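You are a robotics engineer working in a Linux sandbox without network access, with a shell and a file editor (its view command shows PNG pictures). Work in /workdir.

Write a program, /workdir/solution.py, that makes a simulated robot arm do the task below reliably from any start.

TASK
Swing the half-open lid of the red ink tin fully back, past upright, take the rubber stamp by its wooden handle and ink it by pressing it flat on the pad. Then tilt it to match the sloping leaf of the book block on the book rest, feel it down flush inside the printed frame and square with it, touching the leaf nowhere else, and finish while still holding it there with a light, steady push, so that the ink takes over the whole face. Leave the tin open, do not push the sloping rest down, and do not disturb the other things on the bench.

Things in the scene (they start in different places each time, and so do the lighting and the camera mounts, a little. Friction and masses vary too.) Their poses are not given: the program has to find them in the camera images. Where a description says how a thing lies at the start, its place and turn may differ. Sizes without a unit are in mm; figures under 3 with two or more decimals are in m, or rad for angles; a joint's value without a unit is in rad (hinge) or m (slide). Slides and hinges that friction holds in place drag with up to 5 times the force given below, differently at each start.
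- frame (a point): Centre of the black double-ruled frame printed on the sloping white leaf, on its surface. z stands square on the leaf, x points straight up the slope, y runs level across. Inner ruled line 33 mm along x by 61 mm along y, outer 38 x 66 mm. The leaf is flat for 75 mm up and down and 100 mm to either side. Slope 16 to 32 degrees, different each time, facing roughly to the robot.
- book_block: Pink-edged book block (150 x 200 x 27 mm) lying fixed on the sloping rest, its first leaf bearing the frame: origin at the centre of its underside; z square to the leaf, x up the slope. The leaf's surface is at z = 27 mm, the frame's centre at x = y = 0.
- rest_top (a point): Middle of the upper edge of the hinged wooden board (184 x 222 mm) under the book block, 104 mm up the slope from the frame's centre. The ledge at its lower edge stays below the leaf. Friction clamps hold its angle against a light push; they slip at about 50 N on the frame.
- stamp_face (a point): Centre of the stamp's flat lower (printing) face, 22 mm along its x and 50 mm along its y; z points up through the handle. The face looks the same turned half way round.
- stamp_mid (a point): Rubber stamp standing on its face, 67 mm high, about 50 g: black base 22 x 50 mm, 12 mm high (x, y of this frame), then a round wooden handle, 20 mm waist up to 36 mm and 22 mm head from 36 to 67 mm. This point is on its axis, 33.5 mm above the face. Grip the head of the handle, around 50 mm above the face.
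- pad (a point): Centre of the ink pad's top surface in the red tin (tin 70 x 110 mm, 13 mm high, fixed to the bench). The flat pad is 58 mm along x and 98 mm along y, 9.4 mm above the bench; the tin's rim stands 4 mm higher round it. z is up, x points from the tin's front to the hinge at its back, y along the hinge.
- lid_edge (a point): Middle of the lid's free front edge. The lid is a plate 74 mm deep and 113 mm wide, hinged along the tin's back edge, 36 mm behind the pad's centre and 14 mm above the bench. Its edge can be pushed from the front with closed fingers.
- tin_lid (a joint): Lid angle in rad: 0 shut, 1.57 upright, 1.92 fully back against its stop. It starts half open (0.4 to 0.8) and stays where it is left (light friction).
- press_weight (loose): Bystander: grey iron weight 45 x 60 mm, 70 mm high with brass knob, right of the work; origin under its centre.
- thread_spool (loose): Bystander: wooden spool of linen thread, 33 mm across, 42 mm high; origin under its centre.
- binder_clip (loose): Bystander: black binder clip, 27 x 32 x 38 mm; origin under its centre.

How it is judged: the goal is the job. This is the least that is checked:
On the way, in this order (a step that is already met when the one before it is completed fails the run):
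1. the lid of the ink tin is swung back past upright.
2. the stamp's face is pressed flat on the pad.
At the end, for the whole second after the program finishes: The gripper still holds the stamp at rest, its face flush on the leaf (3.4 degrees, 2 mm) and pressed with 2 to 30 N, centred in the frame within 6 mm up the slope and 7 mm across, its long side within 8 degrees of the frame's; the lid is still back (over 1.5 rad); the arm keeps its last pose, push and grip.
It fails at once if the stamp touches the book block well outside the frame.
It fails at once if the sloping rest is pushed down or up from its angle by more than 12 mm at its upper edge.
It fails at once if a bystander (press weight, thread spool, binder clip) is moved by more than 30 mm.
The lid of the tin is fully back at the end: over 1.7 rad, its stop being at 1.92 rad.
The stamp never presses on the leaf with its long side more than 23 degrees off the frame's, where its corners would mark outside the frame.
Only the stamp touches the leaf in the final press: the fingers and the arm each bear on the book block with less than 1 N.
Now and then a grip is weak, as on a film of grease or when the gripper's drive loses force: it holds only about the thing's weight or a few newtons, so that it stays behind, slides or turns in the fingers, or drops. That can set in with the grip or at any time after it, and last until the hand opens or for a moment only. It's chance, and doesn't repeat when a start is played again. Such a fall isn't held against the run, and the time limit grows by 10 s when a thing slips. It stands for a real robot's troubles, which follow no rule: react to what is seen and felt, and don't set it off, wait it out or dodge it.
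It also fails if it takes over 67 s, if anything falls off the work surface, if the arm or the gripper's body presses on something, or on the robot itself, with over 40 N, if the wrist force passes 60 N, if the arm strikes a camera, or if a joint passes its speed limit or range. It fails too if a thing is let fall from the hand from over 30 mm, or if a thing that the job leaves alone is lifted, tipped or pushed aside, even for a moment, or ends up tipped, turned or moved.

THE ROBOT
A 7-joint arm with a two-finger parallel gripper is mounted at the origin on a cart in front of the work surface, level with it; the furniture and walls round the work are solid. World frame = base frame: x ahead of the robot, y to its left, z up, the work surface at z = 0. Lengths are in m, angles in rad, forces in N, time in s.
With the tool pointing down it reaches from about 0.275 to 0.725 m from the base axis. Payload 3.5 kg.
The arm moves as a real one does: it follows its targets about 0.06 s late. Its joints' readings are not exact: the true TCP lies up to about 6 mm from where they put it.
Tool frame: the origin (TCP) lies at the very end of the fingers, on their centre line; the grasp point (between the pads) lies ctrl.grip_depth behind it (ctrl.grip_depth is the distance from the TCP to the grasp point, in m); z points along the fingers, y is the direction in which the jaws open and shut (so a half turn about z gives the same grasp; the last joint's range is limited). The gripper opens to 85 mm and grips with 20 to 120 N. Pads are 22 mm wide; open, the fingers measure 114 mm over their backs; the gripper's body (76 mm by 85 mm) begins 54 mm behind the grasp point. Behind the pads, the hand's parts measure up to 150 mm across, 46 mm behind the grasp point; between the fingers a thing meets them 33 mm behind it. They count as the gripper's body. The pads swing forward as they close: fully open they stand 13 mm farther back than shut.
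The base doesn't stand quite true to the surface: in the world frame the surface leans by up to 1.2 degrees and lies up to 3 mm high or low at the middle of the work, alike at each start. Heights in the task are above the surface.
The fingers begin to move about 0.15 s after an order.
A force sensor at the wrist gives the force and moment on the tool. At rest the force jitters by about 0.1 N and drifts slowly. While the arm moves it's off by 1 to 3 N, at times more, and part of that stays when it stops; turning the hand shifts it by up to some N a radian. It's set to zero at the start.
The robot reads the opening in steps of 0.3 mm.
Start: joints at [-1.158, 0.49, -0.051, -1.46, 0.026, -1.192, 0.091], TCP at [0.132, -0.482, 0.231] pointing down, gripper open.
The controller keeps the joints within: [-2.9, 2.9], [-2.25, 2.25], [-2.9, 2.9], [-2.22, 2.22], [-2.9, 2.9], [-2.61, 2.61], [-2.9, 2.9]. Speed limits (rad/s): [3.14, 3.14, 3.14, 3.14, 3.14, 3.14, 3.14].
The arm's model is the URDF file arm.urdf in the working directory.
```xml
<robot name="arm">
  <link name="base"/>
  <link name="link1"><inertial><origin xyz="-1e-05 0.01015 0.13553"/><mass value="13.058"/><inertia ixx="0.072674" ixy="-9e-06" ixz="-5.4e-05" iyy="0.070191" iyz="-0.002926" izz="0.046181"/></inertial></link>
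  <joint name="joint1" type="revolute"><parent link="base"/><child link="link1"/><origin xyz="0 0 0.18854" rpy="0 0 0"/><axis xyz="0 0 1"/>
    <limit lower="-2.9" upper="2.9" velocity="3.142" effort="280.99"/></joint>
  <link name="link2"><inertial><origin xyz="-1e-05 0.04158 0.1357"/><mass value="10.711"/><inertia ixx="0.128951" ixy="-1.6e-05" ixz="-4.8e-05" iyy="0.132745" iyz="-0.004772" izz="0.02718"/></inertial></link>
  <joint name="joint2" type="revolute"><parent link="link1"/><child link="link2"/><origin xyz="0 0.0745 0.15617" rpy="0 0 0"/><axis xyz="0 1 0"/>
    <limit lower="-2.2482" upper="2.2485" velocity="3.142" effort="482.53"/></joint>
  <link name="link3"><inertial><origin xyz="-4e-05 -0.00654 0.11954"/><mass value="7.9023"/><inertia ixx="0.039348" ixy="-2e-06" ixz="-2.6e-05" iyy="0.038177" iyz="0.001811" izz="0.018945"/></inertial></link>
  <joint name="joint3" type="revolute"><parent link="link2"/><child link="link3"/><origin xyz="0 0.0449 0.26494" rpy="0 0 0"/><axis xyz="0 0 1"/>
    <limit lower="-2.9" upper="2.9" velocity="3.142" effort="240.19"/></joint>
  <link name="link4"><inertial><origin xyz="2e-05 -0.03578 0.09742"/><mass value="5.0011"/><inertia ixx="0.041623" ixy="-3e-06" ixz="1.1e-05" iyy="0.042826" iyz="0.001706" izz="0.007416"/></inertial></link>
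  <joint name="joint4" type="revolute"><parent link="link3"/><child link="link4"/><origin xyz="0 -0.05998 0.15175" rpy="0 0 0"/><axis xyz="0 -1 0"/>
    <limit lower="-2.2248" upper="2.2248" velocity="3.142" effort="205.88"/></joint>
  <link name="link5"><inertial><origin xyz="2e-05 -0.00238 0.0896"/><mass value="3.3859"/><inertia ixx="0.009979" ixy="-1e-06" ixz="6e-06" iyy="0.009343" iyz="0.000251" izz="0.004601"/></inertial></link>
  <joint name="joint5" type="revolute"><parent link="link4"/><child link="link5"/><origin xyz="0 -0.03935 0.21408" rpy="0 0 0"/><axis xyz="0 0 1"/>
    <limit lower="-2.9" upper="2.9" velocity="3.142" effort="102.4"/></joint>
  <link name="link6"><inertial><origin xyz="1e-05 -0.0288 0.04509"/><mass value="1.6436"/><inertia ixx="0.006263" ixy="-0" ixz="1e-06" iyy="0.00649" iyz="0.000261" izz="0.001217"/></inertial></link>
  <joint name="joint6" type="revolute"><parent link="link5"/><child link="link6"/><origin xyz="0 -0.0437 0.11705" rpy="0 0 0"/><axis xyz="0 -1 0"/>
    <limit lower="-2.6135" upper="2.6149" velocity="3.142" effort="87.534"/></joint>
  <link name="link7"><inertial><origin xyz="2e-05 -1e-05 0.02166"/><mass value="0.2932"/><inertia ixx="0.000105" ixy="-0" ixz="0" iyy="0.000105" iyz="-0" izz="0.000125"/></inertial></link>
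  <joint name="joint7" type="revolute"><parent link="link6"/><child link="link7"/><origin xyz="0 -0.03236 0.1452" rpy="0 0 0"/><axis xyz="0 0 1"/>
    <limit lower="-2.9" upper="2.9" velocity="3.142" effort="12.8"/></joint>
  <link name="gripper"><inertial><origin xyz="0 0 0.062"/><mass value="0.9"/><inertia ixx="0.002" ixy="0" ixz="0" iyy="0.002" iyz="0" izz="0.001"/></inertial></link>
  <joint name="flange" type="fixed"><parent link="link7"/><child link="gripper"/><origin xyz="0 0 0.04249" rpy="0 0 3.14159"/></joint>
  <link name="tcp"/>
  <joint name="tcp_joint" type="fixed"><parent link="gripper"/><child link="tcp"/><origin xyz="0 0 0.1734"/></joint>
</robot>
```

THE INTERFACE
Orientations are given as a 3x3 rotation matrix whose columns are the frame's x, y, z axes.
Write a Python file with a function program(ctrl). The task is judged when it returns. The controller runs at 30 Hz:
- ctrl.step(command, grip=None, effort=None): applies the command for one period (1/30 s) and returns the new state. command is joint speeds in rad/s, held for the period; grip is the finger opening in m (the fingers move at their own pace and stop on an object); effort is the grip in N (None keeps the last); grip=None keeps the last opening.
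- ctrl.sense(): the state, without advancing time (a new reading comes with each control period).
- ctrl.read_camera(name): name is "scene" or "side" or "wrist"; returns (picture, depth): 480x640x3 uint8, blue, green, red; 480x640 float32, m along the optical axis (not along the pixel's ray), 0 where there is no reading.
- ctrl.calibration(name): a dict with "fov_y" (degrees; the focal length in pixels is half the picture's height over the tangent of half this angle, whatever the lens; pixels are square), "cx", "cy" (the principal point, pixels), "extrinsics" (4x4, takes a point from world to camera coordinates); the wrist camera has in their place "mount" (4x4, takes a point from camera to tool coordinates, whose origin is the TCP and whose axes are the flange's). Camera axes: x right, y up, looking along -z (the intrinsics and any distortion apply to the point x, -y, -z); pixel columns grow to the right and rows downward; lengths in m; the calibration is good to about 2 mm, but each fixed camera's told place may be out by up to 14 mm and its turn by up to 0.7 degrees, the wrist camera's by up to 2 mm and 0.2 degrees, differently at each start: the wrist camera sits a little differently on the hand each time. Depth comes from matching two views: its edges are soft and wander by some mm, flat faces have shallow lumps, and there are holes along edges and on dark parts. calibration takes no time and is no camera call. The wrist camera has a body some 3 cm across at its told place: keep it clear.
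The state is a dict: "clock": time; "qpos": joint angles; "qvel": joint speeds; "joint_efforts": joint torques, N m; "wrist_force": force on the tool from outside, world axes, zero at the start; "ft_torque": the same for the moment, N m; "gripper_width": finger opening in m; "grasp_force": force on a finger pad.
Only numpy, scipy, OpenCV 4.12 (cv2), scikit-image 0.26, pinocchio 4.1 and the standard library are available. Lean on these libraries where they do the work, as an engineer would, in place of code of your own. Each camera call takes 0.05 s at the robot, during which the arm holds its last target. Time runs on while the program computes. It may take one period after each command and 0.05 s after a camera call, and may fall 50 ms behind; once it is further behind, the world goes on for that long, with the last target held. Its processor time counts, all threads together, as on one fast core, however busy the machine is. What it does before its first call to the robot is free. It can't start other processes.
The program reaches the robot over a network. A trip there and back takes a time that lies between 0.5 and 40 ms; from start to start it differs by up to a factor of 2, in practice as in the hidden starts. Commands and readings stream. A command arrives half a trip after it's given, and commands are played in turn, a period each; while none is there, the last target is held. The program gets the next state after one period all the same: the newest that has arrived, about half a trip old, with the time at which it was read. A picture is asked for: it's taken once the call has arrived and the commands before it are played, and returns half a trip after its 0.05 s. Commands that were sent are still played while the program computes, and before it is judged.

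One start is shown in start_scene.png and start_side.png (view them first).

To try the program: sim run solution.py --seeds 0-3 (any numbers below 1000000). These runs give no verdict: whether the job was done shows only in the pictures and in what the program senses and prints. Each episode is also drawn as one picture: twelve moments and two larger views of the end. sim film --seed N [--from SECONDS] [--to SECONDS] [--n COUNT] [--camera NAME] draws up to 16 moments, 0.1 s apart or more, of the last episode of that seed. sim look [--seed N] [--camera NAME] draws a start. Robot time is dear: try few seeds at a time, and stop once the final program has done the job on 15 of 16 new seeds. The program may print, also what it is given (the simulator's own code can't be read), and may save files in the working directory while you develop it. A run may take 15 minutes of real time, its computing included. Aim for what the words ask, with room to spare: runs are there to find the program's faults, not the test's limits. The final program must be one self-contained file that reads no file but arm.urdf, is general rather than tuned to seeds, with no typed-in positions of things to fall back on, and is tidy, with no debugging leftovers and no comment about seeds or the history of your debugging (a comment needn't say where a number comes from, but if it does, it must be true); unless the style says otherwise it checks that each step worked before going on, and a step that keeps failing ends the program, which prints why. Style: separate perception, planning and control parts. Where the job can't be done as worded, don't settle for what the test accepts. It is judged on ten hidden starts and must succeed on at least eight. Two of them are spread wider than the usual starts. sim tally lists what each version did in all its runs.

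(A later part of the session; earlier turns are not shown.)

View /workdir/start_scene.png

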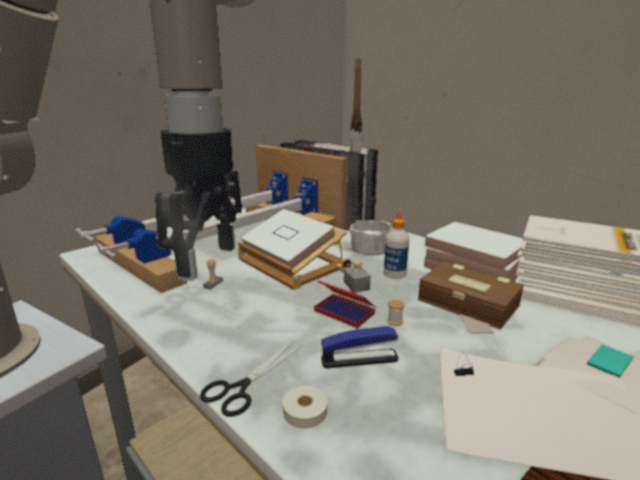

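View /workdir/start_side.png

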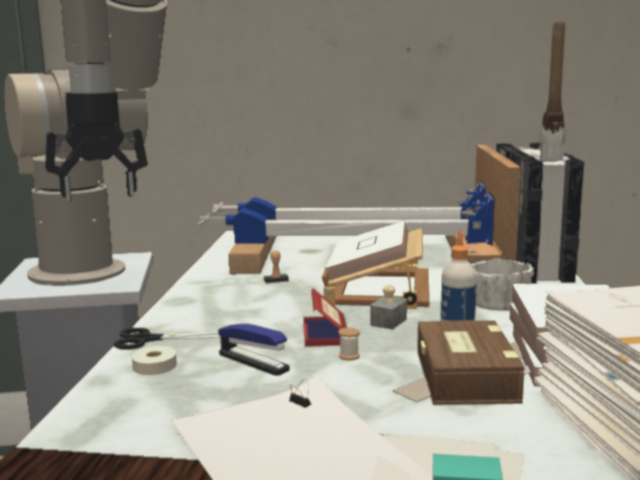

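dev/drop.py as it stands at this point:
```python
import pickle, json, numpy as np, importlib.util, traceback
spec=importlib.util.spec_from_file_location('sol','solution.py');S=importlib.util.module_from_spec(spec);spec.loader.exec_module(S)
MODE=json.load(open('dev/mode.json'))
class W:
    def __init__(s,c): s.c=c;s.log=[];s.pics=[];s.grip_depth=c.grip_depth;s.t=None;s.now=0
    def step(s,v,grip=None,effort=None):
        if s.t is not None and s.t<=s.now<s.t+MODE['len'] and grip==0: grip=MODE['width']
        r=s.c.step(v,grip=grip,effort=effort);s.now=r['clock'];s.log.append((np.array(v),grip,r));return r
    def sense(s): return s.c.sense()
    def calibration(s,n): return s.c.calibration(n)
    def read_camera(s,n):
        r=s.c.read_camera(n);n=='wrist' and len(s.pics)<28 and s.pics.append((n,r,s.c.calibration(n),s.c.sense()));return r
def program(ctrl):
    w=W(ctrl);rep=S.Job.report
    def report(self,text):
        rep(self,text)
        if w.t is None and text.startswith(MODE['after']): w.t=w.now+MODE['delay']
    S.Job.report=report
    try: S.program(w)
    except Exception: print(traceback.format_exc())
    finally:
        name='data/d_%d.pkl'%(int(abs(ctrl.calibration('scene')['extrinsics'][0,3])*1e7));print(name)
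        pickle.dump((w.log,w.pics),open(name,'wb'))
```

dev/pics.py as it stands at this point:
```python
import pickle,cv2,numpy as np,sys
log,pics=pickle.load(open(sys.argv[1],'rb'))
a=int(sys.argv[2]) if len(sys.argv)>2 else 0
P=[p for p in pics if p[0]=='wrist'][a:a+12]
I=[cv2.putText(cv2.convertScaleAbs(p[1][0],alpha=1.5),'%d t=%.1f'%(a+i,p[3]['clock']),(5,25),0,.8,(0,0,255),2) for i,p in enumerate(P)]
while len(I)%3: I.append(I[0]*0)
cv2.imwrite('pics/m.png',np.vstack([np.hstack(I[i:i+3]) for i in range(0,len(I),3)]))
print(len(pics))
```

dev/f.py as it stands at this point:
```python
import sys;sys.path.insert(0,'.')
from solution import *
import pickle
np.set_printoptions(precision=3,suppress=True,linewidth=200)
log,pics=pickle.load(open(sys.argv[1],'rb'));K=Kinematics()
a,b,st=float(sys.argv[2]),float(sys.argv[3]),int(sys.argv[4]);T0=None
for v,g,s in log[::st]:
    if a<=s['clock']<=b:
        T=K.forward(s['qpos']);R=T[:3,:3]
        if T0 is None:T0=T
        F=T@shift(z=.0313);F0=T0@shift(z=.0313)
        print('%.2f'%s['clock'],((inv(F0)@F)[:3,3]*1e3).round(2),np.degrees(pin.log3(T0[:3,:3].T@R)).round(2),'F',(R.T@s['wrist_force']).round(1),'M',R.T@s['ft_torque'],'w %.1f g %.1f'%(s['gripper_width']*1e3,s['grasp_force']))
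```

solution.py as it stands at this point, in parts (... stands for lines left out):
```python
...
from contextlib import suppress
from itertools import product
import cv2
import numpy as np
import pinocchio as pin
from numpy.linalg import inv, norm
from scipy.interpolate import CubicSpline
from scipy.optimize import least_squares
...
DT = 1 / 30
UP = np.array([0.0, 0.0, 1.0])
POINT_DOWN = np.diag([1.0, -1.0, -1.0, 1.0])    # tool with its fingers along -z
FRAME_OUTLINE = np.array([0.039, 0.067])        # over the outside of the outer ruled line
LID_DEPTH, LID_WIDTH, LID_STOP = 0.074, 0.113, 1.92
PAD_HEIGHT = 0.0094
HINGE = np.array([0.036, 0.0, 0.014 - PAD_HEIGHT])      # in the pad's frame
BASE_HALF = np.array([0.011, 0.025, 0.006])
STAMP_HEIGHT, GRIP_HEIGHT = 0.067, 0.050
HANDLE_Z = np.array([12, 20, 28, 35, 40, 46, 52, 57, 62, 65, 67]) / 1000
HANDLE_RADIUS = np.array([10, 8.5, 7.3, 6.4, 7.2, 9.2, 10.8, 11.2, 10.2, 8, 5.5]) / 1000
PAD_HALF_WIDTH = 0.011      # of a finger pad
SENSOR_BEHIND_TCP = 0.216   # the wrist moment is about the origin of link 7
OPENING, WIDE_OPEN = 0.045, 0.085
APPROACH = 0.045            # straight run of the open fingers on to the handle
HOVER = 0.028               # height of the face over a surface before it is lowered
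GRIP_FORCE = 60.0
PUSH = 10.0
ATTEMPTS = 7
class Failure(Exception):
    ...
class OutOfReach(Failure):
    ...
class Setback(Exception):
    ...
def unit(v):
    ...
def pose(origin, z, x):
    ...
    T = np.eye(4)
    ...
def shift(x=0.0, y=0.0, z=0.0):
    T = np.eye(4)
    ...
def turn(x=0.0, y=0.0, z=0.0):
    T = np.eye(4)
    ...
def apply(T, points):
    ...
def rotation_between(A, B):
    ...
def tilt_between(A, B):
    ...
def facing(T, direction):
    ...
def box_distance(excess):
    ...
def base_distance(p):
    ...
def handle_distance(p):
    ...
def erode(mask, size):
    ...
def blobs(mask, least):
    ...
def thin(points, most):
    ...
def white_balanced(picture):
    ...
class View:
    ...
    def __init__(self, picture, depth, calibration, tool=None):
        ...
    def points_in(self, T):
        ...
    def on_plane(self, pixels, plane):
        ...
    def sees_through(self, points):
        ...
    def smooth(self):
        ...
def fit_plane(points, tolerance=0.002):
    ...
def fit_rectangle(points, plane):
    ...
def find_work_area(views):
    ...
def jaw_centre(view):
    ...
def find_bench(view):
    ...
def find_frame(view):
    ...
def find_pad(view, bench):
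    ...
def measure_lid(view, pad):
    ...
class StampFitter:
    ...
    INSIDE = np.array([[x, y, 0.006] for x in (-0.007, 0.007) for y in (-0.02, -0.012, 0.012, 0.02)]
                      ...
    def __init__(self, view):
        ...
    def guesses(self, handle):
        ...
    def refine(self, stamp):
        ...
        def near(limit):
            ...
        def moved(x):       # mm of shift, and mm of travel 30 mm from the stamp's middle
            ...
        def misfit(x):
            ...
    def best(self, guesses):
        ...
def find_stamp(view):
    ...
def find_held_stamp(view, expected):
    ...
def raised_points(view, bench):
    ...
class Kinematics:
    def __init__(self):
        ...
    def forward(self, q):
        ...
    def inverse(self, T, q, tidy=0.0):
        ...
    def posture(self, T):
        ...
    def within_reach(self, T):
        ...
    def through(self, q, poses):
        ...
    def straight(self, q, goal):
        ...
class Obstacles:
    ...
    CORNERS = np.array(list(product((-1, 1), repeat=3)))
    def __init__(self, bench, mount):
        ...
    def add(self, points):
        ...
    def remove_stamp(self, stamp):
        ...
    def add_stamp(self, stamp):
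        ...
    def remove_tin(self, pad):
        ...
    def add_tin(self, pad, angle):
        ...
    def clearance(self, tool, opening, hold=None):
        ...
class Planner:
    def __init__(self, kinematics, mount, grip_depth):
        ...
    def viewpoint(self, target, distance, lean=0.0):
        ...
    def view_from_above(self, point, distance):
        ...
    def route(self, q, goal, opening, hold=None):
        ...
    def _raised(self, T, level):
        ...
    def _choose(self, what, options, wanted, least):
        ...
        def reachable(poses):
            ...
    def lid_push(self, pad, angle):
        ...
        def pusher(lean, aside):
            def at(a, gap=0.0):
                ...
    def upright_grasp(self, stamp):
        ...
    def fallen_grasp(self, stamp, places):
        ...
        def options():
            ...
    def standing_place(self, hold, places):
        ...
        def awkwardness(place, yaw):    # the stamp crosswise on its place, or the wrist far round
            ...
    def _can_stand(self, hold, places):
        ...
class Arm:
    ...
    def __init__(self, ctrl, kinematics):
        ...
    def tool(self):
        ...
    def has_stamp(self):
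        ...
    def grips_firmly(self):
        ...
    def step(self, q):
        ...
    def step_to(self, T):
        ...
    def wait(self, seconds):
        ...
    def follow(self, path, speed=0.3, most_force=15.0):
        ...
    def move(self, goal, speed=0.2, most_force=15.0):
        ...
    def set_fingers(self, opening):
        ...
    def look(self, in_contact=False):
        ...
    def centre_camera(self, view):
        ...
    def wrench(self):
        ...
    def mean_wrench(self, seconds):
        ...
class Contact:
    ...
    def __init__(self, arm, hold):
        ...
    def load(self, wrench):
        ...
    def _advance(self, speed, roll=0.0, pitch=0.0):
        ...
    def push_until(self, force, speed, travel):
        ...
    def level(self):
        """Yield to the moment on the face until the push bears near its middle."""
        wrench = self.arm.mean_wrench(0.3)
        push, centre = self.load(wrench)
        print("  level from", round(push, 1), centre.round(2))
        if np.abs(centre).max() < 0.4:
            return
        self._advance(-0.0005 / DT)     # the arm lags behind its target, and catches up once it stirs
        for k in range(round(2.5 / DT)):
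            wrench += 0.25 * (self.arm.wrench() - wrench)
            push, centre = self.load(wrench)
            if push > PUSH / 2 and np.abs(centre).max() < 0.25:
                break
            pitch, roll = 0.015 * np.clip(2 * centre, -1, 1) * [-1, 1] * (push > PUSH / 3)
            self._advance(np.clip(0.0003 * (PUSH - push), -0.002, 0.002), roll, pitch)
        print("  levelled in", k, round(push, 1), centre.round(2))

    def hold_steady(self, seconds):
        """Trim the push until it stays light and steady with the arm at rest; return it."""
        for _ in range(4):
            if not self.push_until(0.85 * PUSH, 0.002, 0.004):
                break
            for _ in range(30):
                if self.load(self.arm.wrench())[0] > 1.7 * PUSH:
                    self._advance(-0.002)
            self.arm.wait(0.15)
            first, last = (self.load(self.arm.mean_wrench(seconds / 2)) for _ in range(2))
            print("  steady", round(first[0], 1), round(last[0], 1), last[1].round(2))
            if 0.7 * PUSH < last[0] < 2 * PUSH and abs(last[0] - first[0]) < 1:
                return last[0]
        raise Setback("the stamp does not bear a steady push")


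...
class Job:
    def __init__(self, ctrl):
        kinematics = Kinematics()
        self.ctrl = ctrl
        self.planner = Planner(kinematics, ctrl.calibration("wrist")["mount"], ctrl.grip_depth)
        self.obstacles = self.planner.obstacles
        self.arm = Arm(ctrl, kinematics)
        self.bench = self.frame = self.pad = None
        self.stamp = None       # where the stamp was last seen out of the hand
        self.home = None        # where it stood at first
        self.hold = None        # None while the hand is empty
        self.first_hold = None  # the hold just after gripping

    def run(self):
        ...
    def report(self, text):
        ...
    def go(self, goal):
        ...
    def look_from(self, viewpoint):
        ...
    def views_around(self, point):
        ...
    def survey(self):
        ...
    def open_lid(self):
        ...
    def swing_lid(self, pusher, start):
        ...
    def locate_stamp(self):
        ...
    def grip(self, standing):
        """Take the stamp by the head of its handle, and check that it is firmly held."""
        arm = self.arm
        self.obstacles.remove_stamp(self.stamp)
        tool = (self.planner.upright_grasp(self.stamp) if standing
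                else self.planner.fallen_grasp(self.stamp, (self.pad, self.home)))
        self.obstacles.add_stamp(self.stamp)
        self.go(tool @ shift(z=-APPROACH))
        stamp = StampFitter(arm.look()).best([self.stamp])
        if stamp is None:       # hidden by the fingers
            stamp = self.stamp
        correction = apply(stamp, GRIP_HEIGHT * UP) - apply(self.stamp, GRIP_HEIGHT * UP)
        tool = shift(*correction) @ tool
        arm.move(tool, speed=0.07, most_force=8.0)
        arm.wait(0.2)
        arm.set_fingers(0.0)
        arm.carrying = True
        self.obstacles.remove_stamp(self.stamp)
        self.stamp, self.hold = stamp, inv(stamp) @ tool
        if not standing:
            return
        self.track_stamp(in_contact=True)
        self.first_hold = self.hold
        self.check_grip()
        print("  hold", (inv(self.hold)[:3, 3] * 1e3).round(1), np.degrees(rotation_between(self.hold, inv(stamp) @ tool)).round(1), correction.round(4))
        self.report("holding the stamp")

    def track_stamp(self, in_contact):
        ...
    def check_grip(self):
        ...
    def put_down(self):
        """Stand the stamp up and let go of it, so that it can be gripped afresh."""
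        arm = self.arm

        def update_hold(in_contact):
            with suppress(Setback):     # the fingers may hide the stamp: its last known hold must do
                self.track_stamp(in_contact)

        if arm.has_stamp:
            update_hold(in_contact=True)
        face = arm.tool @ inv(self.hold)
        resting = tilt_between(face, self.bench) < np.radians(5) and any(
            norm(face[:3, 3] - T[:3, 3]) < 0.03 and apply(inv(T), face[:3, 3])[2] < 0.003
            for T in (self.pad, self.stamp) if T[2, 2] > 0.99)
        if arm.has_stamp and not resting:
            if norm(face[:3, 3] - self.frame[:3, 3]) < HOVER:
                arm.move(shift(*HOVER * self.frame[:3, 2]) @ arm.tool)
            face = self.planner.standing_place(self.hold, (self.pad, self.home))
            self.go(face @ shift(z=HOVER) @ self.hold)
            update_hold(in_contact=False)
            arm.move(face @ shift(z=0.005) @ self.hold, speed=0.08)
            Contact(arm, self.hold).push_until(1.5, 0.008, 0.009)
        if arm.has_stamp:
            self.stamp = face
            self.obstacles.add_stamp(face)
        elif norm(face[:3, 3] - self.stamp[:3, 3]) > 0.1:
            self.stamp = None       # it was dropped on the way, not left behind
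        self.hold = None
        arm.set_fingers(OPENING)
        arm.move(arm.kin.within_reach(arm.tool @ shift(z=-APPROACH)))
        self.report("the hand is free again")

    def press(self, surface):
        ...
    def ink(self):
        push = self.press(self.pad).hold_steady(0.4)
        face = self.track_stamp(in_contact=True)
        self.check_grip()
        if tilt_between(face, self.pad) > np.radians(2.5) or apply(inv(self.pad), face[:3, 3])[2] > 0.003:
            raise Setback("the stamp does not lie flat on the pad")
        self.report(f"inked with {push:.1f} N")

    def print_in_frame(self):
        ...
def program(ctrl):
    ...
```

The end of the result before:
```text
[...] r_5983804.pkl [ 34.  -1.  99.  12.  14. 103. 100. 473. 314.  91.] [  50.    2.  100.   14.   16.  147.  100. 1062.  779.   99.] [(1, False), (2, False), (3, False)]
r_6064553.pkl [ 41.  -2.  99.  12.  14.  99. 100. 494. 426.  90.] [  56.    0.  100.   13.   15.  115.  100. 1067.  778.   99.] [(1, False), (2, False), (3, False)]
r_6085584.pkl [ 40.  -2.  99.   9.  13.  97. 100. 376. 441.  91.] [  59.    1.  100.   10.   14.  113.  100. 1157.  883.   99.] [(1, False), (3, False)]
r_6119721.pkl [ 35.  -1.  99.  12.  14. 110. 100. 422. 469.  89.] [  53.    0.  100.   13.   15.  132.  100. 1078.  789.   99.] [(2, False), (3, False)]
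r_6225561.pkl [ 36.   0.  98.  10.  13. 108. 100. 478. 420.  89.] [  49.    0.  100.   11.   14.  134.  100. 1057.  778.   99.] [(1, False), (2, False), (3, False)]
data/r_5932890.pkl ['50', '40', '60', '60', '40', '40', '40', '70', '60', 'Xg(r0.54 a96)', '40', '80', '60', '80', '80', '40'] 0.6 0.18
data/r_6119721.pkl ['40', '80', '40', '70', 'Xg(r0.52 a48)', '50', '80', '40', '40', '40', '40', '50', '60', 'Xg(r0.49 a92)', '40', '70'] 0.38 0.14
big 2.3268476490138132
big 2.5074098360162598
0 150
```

```bash
cd /workdir; python3 - <<'E'
import re
s=open('solution.py').read()
def rep(a,b):
    global s
    assert s.count(a)==1,(s.count(a),a);s=s.replace(a,b)
s=re.sub(r'^ +print\("  .*\n','',s,flags=re.M)
rep("for k in range(round(2.5","for _ in range(round(2.5")
rep("""        self.report(f"inked with""","""        self.stamp = face
        self.report(f"inked with""")
rep("""        wrench = self.arm.mean_wrench(0.3)
        push, centre = self.load(wrench)
        if np.abs(centre).max() < 0.4:""","""        wrench = self.arm.mean_wrench(0.3)
        if np.abs(self.load(wrench)[1]).max() < 0.4:""")
rep("""(self.load(self.arm.mean_wrench(seconds / 2)) for _ in range(2))""","""(self.load(self.arm.mean_wrench(seconds / 2))[0] for _ in range(2))""")
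rep("""last[0] < 2 * PUSH and abs(last[0] - first[0]) < 1:
                return last[0]""","""last < 2 * PUSH and abs(last - first) < 1:
                return last""")
rep("""        self.first_hold = self.hold
        self.check_grip()""","""        self.first_hold = self.hold
        self.check_grip()""")
rep("# where the stamp was last seen out of the hand","# where the stamp last rested; None if it is lost")
open('solution.py','w').write(s)
E
grep -n "print(" solution.py; rm data/d_*; echo '{"after":"inked","delay":0.9,"len":0.5,"width":0.04}' > dev/mode.json; sim run dev/drop.py --seeds 12,15; echo '{"after":"inked","delay":4.6,"len":2.0,"width":0.0195}' > dev/mode.json; sim run dev/drop.py --seeds 16
```

```text
822:        print(f"{self.arm.state['clock']:5.1f} s  {text}")
seed 12: ran (35.95 s, 0.82 s of it while the program computed)
  peaks (forces smoothed over 0.04 s; joint_speed as a share of its limit): {'wrist_N': 18.2, 'joint_speed': 0.57}
  printed:
      3.7 s  found all; the leaf slopes 21.7 degrees
     11.6 s  the lid stands at 1.93 rad
     17.4 s  holding the stamp
     24.4 s  inked with 12.3 N
     26.3 s  the stamp left the fingers; trying again
     27.4 s  the hand is free again
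     34.6 s  stopped: the stamp cannot be found
    data/d_6049504.pkl
seed 15: ran (35.7 s, 1.52 s of it while the program computed)
  peaks (forces smoothed over 0.04 s; joint_speed as a share of its limit): {'wrist_N': 24.59, 'joint_speed': 0.62}
  printed:
      3.6 s  found all; the leaf slopes 25.2 degrees
     11.7 s  the lid stands at 1.92 rad
     17.3 s  holding the stamp
     27.4 s  inked with 14.5 N
     29.3 s  the stamp left the fingers; trying again
     30.4 s  the hand is free again
     33.6 s  stopped: there is no room or reach to grip the fallen stamp
    data/d_6153973.pkl
seed 12 drawn, picture: /workdir/pics/film_24_12.png
seed 15 drawn, picture: /workdir/pics/film_24_15.png
2 run
seed 16: ran (33.16 s, 0.68 s of it while the program computed)
  peaks (forces smoothed over 0.04 s; joint_speed as a share of its limit): {'wrist_N': 24.88, 'joint_speed': 0.6}
  printed:
      3.7 s  found all; the leaf slopes 26.1 degrees
     11.3 s  the lid stands at 1.95 rad
     16.7 s  holding the stamp
     24.1 s  inked with 9.9 N
     31.8 s  printing with 12.3 N: 0.7 mm off the frame's centre, 0.3 degrees off flush, 0.4 degrees off square
    data/d_6032547.pkl
seed 16 drawn, picture: /workdir/pics/film_25_16.png
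1 run
```

```bash
cd /workdir; python3 dev/pics.py data/d_6049504.pkl 10; cp pics/m.png pics/w.png; python3 dev/pics.py data/d_6153973.pkl 10;  python3 dev/f.py data/d_6032547.pkl 28.2 32 5 | cut -c1-140
```

View /workdir/pics/w.png

View /workdir/pics/m.png

```text
15
12
28.25 [ 0. -0.  0.] [-0.  0. -0.] F [ 0.  -0.1  0.3] M [ 0.015 -0.468  0.004] w 17.4 g 58.6
28.42 [-0.01 -0.08  1.04] [ 0.01 -0.   -0.  ] F [-0.2  0.1  0.5] M [ 0.011 -0.46  -0.005] w 17.4 g 58.6
28.58 [-0.03 -0.04  1.99] [ 0.   -0.    0.01] F [-0.7  0.1 -3.9] M [ 0.01  -0.539  0.01 ] w 17.4 g 59.2
28.75 [0.18 0.09 2.1 ] [-0.01  0.01 -0.01] F [-1.4 -1.4 -9.5] M [ 0.267 -0.72  -0.006] w 17.4 g 59.3
28.92 [0.36 0.01 2.29] [-0.01  0.03  0.  ] F [ 0.1 -0.8 -1.7] M [ 0.168 -0.422  0.021] w 19.5 g 15.6
29.08 [0.35 0.02 2.3 ] [-0.01  0.03  0.  ] F [-0.2 -0.6 -1.9] M [ 0.193 -0.425  0.014] w 19.5 g 15.7
29.25 [0.36 0.05 2.3 ] [-0.02  0.03 -0.03] F [-0.  -0.6 -1.7] M [ 0.201 -0.428  0.003] w 19.5 g 15.7
29.42 [0.38 0.04 2.31] [-0.02  0.03 -0.03] F [-0.1 -0.6 -2.8] M [ 0.214 -0.435  0.004] w 19.5 g 15.7
29.58 [0.43 0.05 2.48] [-0.    0.04 -0.02] F [ -0.7  -1.5 -10. ] M [ 0.327 -0.537  0.006] w 19.5 g 15.9
29.75 [1.62 0.28 2.67] [ 0.03  0.22 -0.15] F [ -2.2  -4.4 -20.5] M [ 0.972 -0.845 -0.006] w 19.5 g 16.5
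29.92 [1.28 0.26 2.81] [ 0.02  0.32 -0.14] F [ -2.3  -5.  -24.5] M [ 1.054 -0.843  0.007] w 19.5 g 16.5
30.08 [1.37 0.18 2.75] [-0.    0.47 -0.12] F [ -1.9  -3.4 -21.5] M [ 0.757 -0.812 -0.002] w 19.5 g 16.3
30.25 [1.22 0.19 2.66] [-0.04  0.6  -0.12] F [ -1.3  -3.  -16.9] M [ 0.688 -0.694  0.001] w 19.5 g 16.2
30.42 [1.15 0.16 2.56] [-0.06  0.74 -0.12] F [ -0.7  -2.3 -12.8] M [ 0.526 -0.556  0.011] w 19.5 g 16.0
30.58 [1.16 0.12 2.46] [-0.07  0.88 -0.13] F [ 0.2 -1.1 -8.5] M [ 0.348 -0.418  0.014] w 19.5 g 15.9
30.75 [1.14 0.12 2.42] [-0.07  0.94 -0.14] F [ 0.5 -0.9 -6.8] M [ 0.272 -0.338  0.009] w 19.5 g 15.8
30.92 [1.18 0.07 2.3 ] [-0.07  0.94 -0.14] F [ -0.3  -1.3 -11.3] M [ 0.464 -0.483  0.003] w 17.4 g 58.1
31.08 [1.18 0.07 2.3 ] [-0.07  0.94 -0.14] F [ -0.   -1.7 -12. ] M [ 0.533 -0.476  0.006] w 17.4 g 58.1
31.25 [1.18 0.07 2.31] [-0.07  0.94 -0.14] F [ -0.2  -1.9 -11.7] M [ 0.548 -0.478  0.002] w 17.4 g 58.1
31.42 [1.19 0.07 2.3 ] [-0.07  0.94 -0.14] F [ -0.2  -1.6 -12.1] M [ 0.544 -0.475 -0.003] w 17.4 g 58.1
31.58 [1.19 0.07 2.3 ] [-0.07  0.94 -0.14] F [ -0.   -1.7 -11.9] M [ 0.553 -0.465  0.007] w 17.4 g 58.1
```

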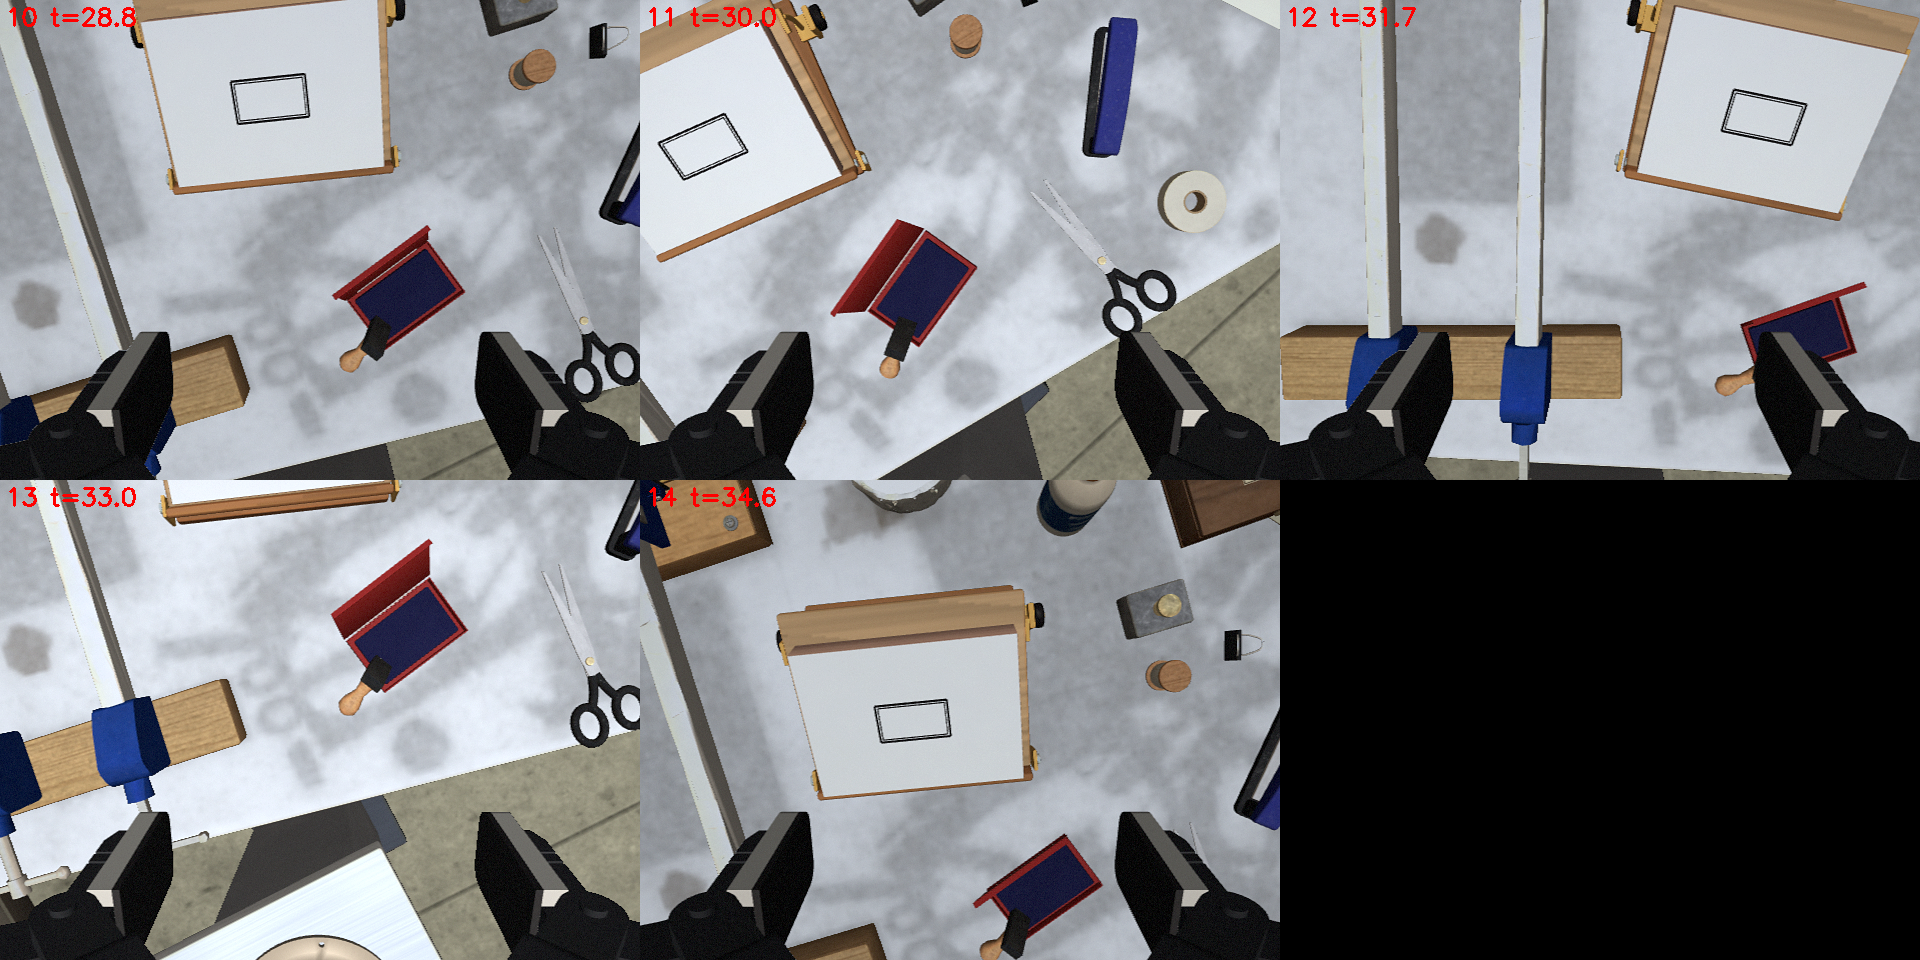

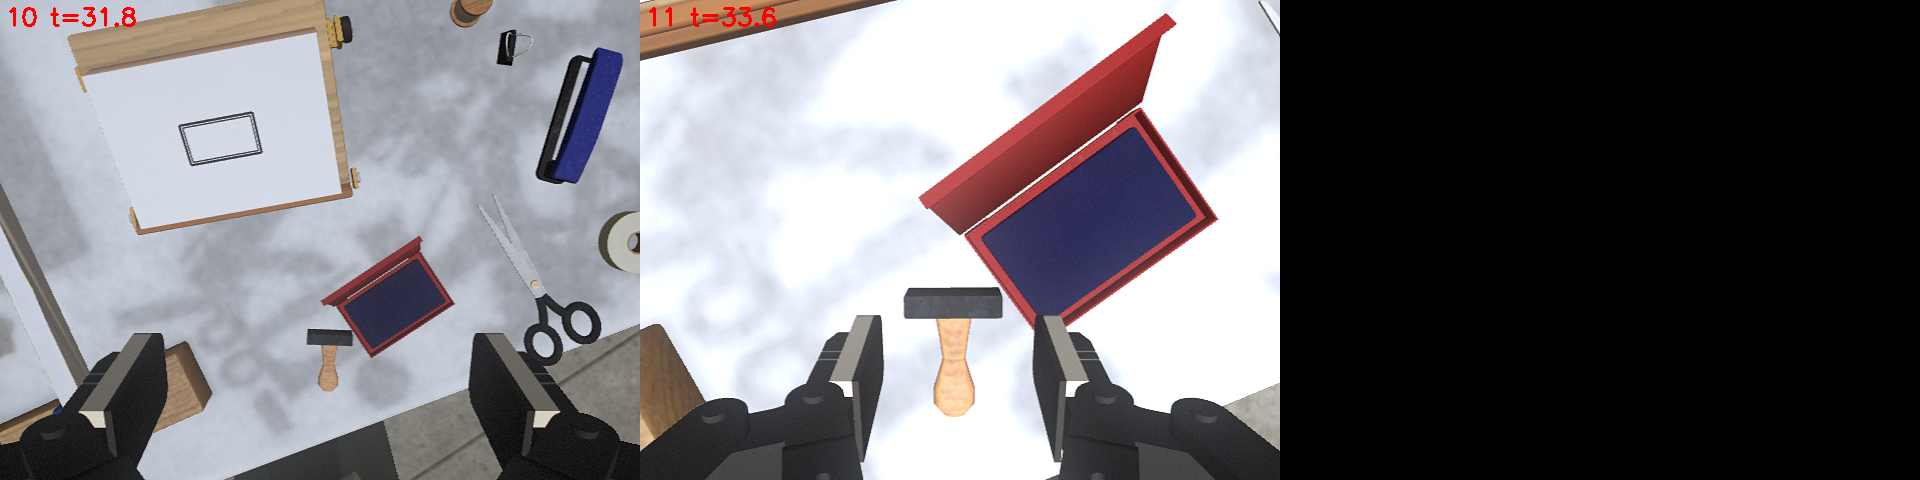

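```bash
cd /workdir; cat > dev/g.py <<'E'
import sys;sys.path.insert(0,'.')
from solution import *
import pickle
np.set_printoptions(precision=3,suppress=True,linewidth=200)
K=Kinematics();pics=pickle.load(open('data/d_6049504.pkl','rb'))[1]
for i in (10,11,13,14):
    p=pics[i];v=View(*p[1],p[2],K.forward(p[3]['qpos']));F=StampFitter(v);print(i)
    for blob in blobs(F.wood_mask,40):
        patch=thin(v.points[blob],500)
        if norm(patch.mean(0))<.42 and np.percentile(norm(patch-patch.mean(0),axis=1),95)<.038:
            print(' blob',blob.sum(),patch.mean(0),np.linalg.eigh(np.cov(patch.T))[1][:,2])
            for g in F.guesses(patch):
                s,a=F.refine(g);dw=abs(handle_distance(apply(inv(s),F.wood)));db=abs(base_distance(apply(inv(s),F.black)))
                print('   ',g[:3,2],s[:3,2],s[:3,3],a*1e6,(dw<.0015).sum(),(dw<.012).sum(),(db<.0015).sum(),(db<.012).sum(),v.sees_through(apply(s,F.INSIDE)).sum())
E
python3 dev/g.py
```

```text
10
 blob 309 [ 0.315 -0.211  0.024] [-0.358  0.892 -0.275]
    [-0.358  0.892 -0.275] [-0.428  0.77  -0.474] [ 0.338 -0.261  0.043] 0.0 125 309 468 646 8
11
 blob 248 [ 0.311 -0.211  0.023] [-0.369  0.896 -0.248]
    [-0.369  0.896 -0.248] [-0.4    0.774 -0.492] [ 0.337 -0.26   0.043] 0.0 128 248 452 557 5
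13
 blob 373 [ 0.315 -0.213  0.024] [-0.363  0.843 -0.397]
    [-0.363  0.843 -0.397] [-0.374  0.79  -0.485] [ 0.337 -0.26   0.043] 0.0 164 373 349 473 8
14
 blob 272 [ 0.317 -0.212  0.023] [-0.38   0.886 -0.265]
    [-0.38   0.886 -0.265] [-0.368  0.795 -0.482] [ 0.334 -0.262  0.044] 0.0 148 272 497 680 6
```

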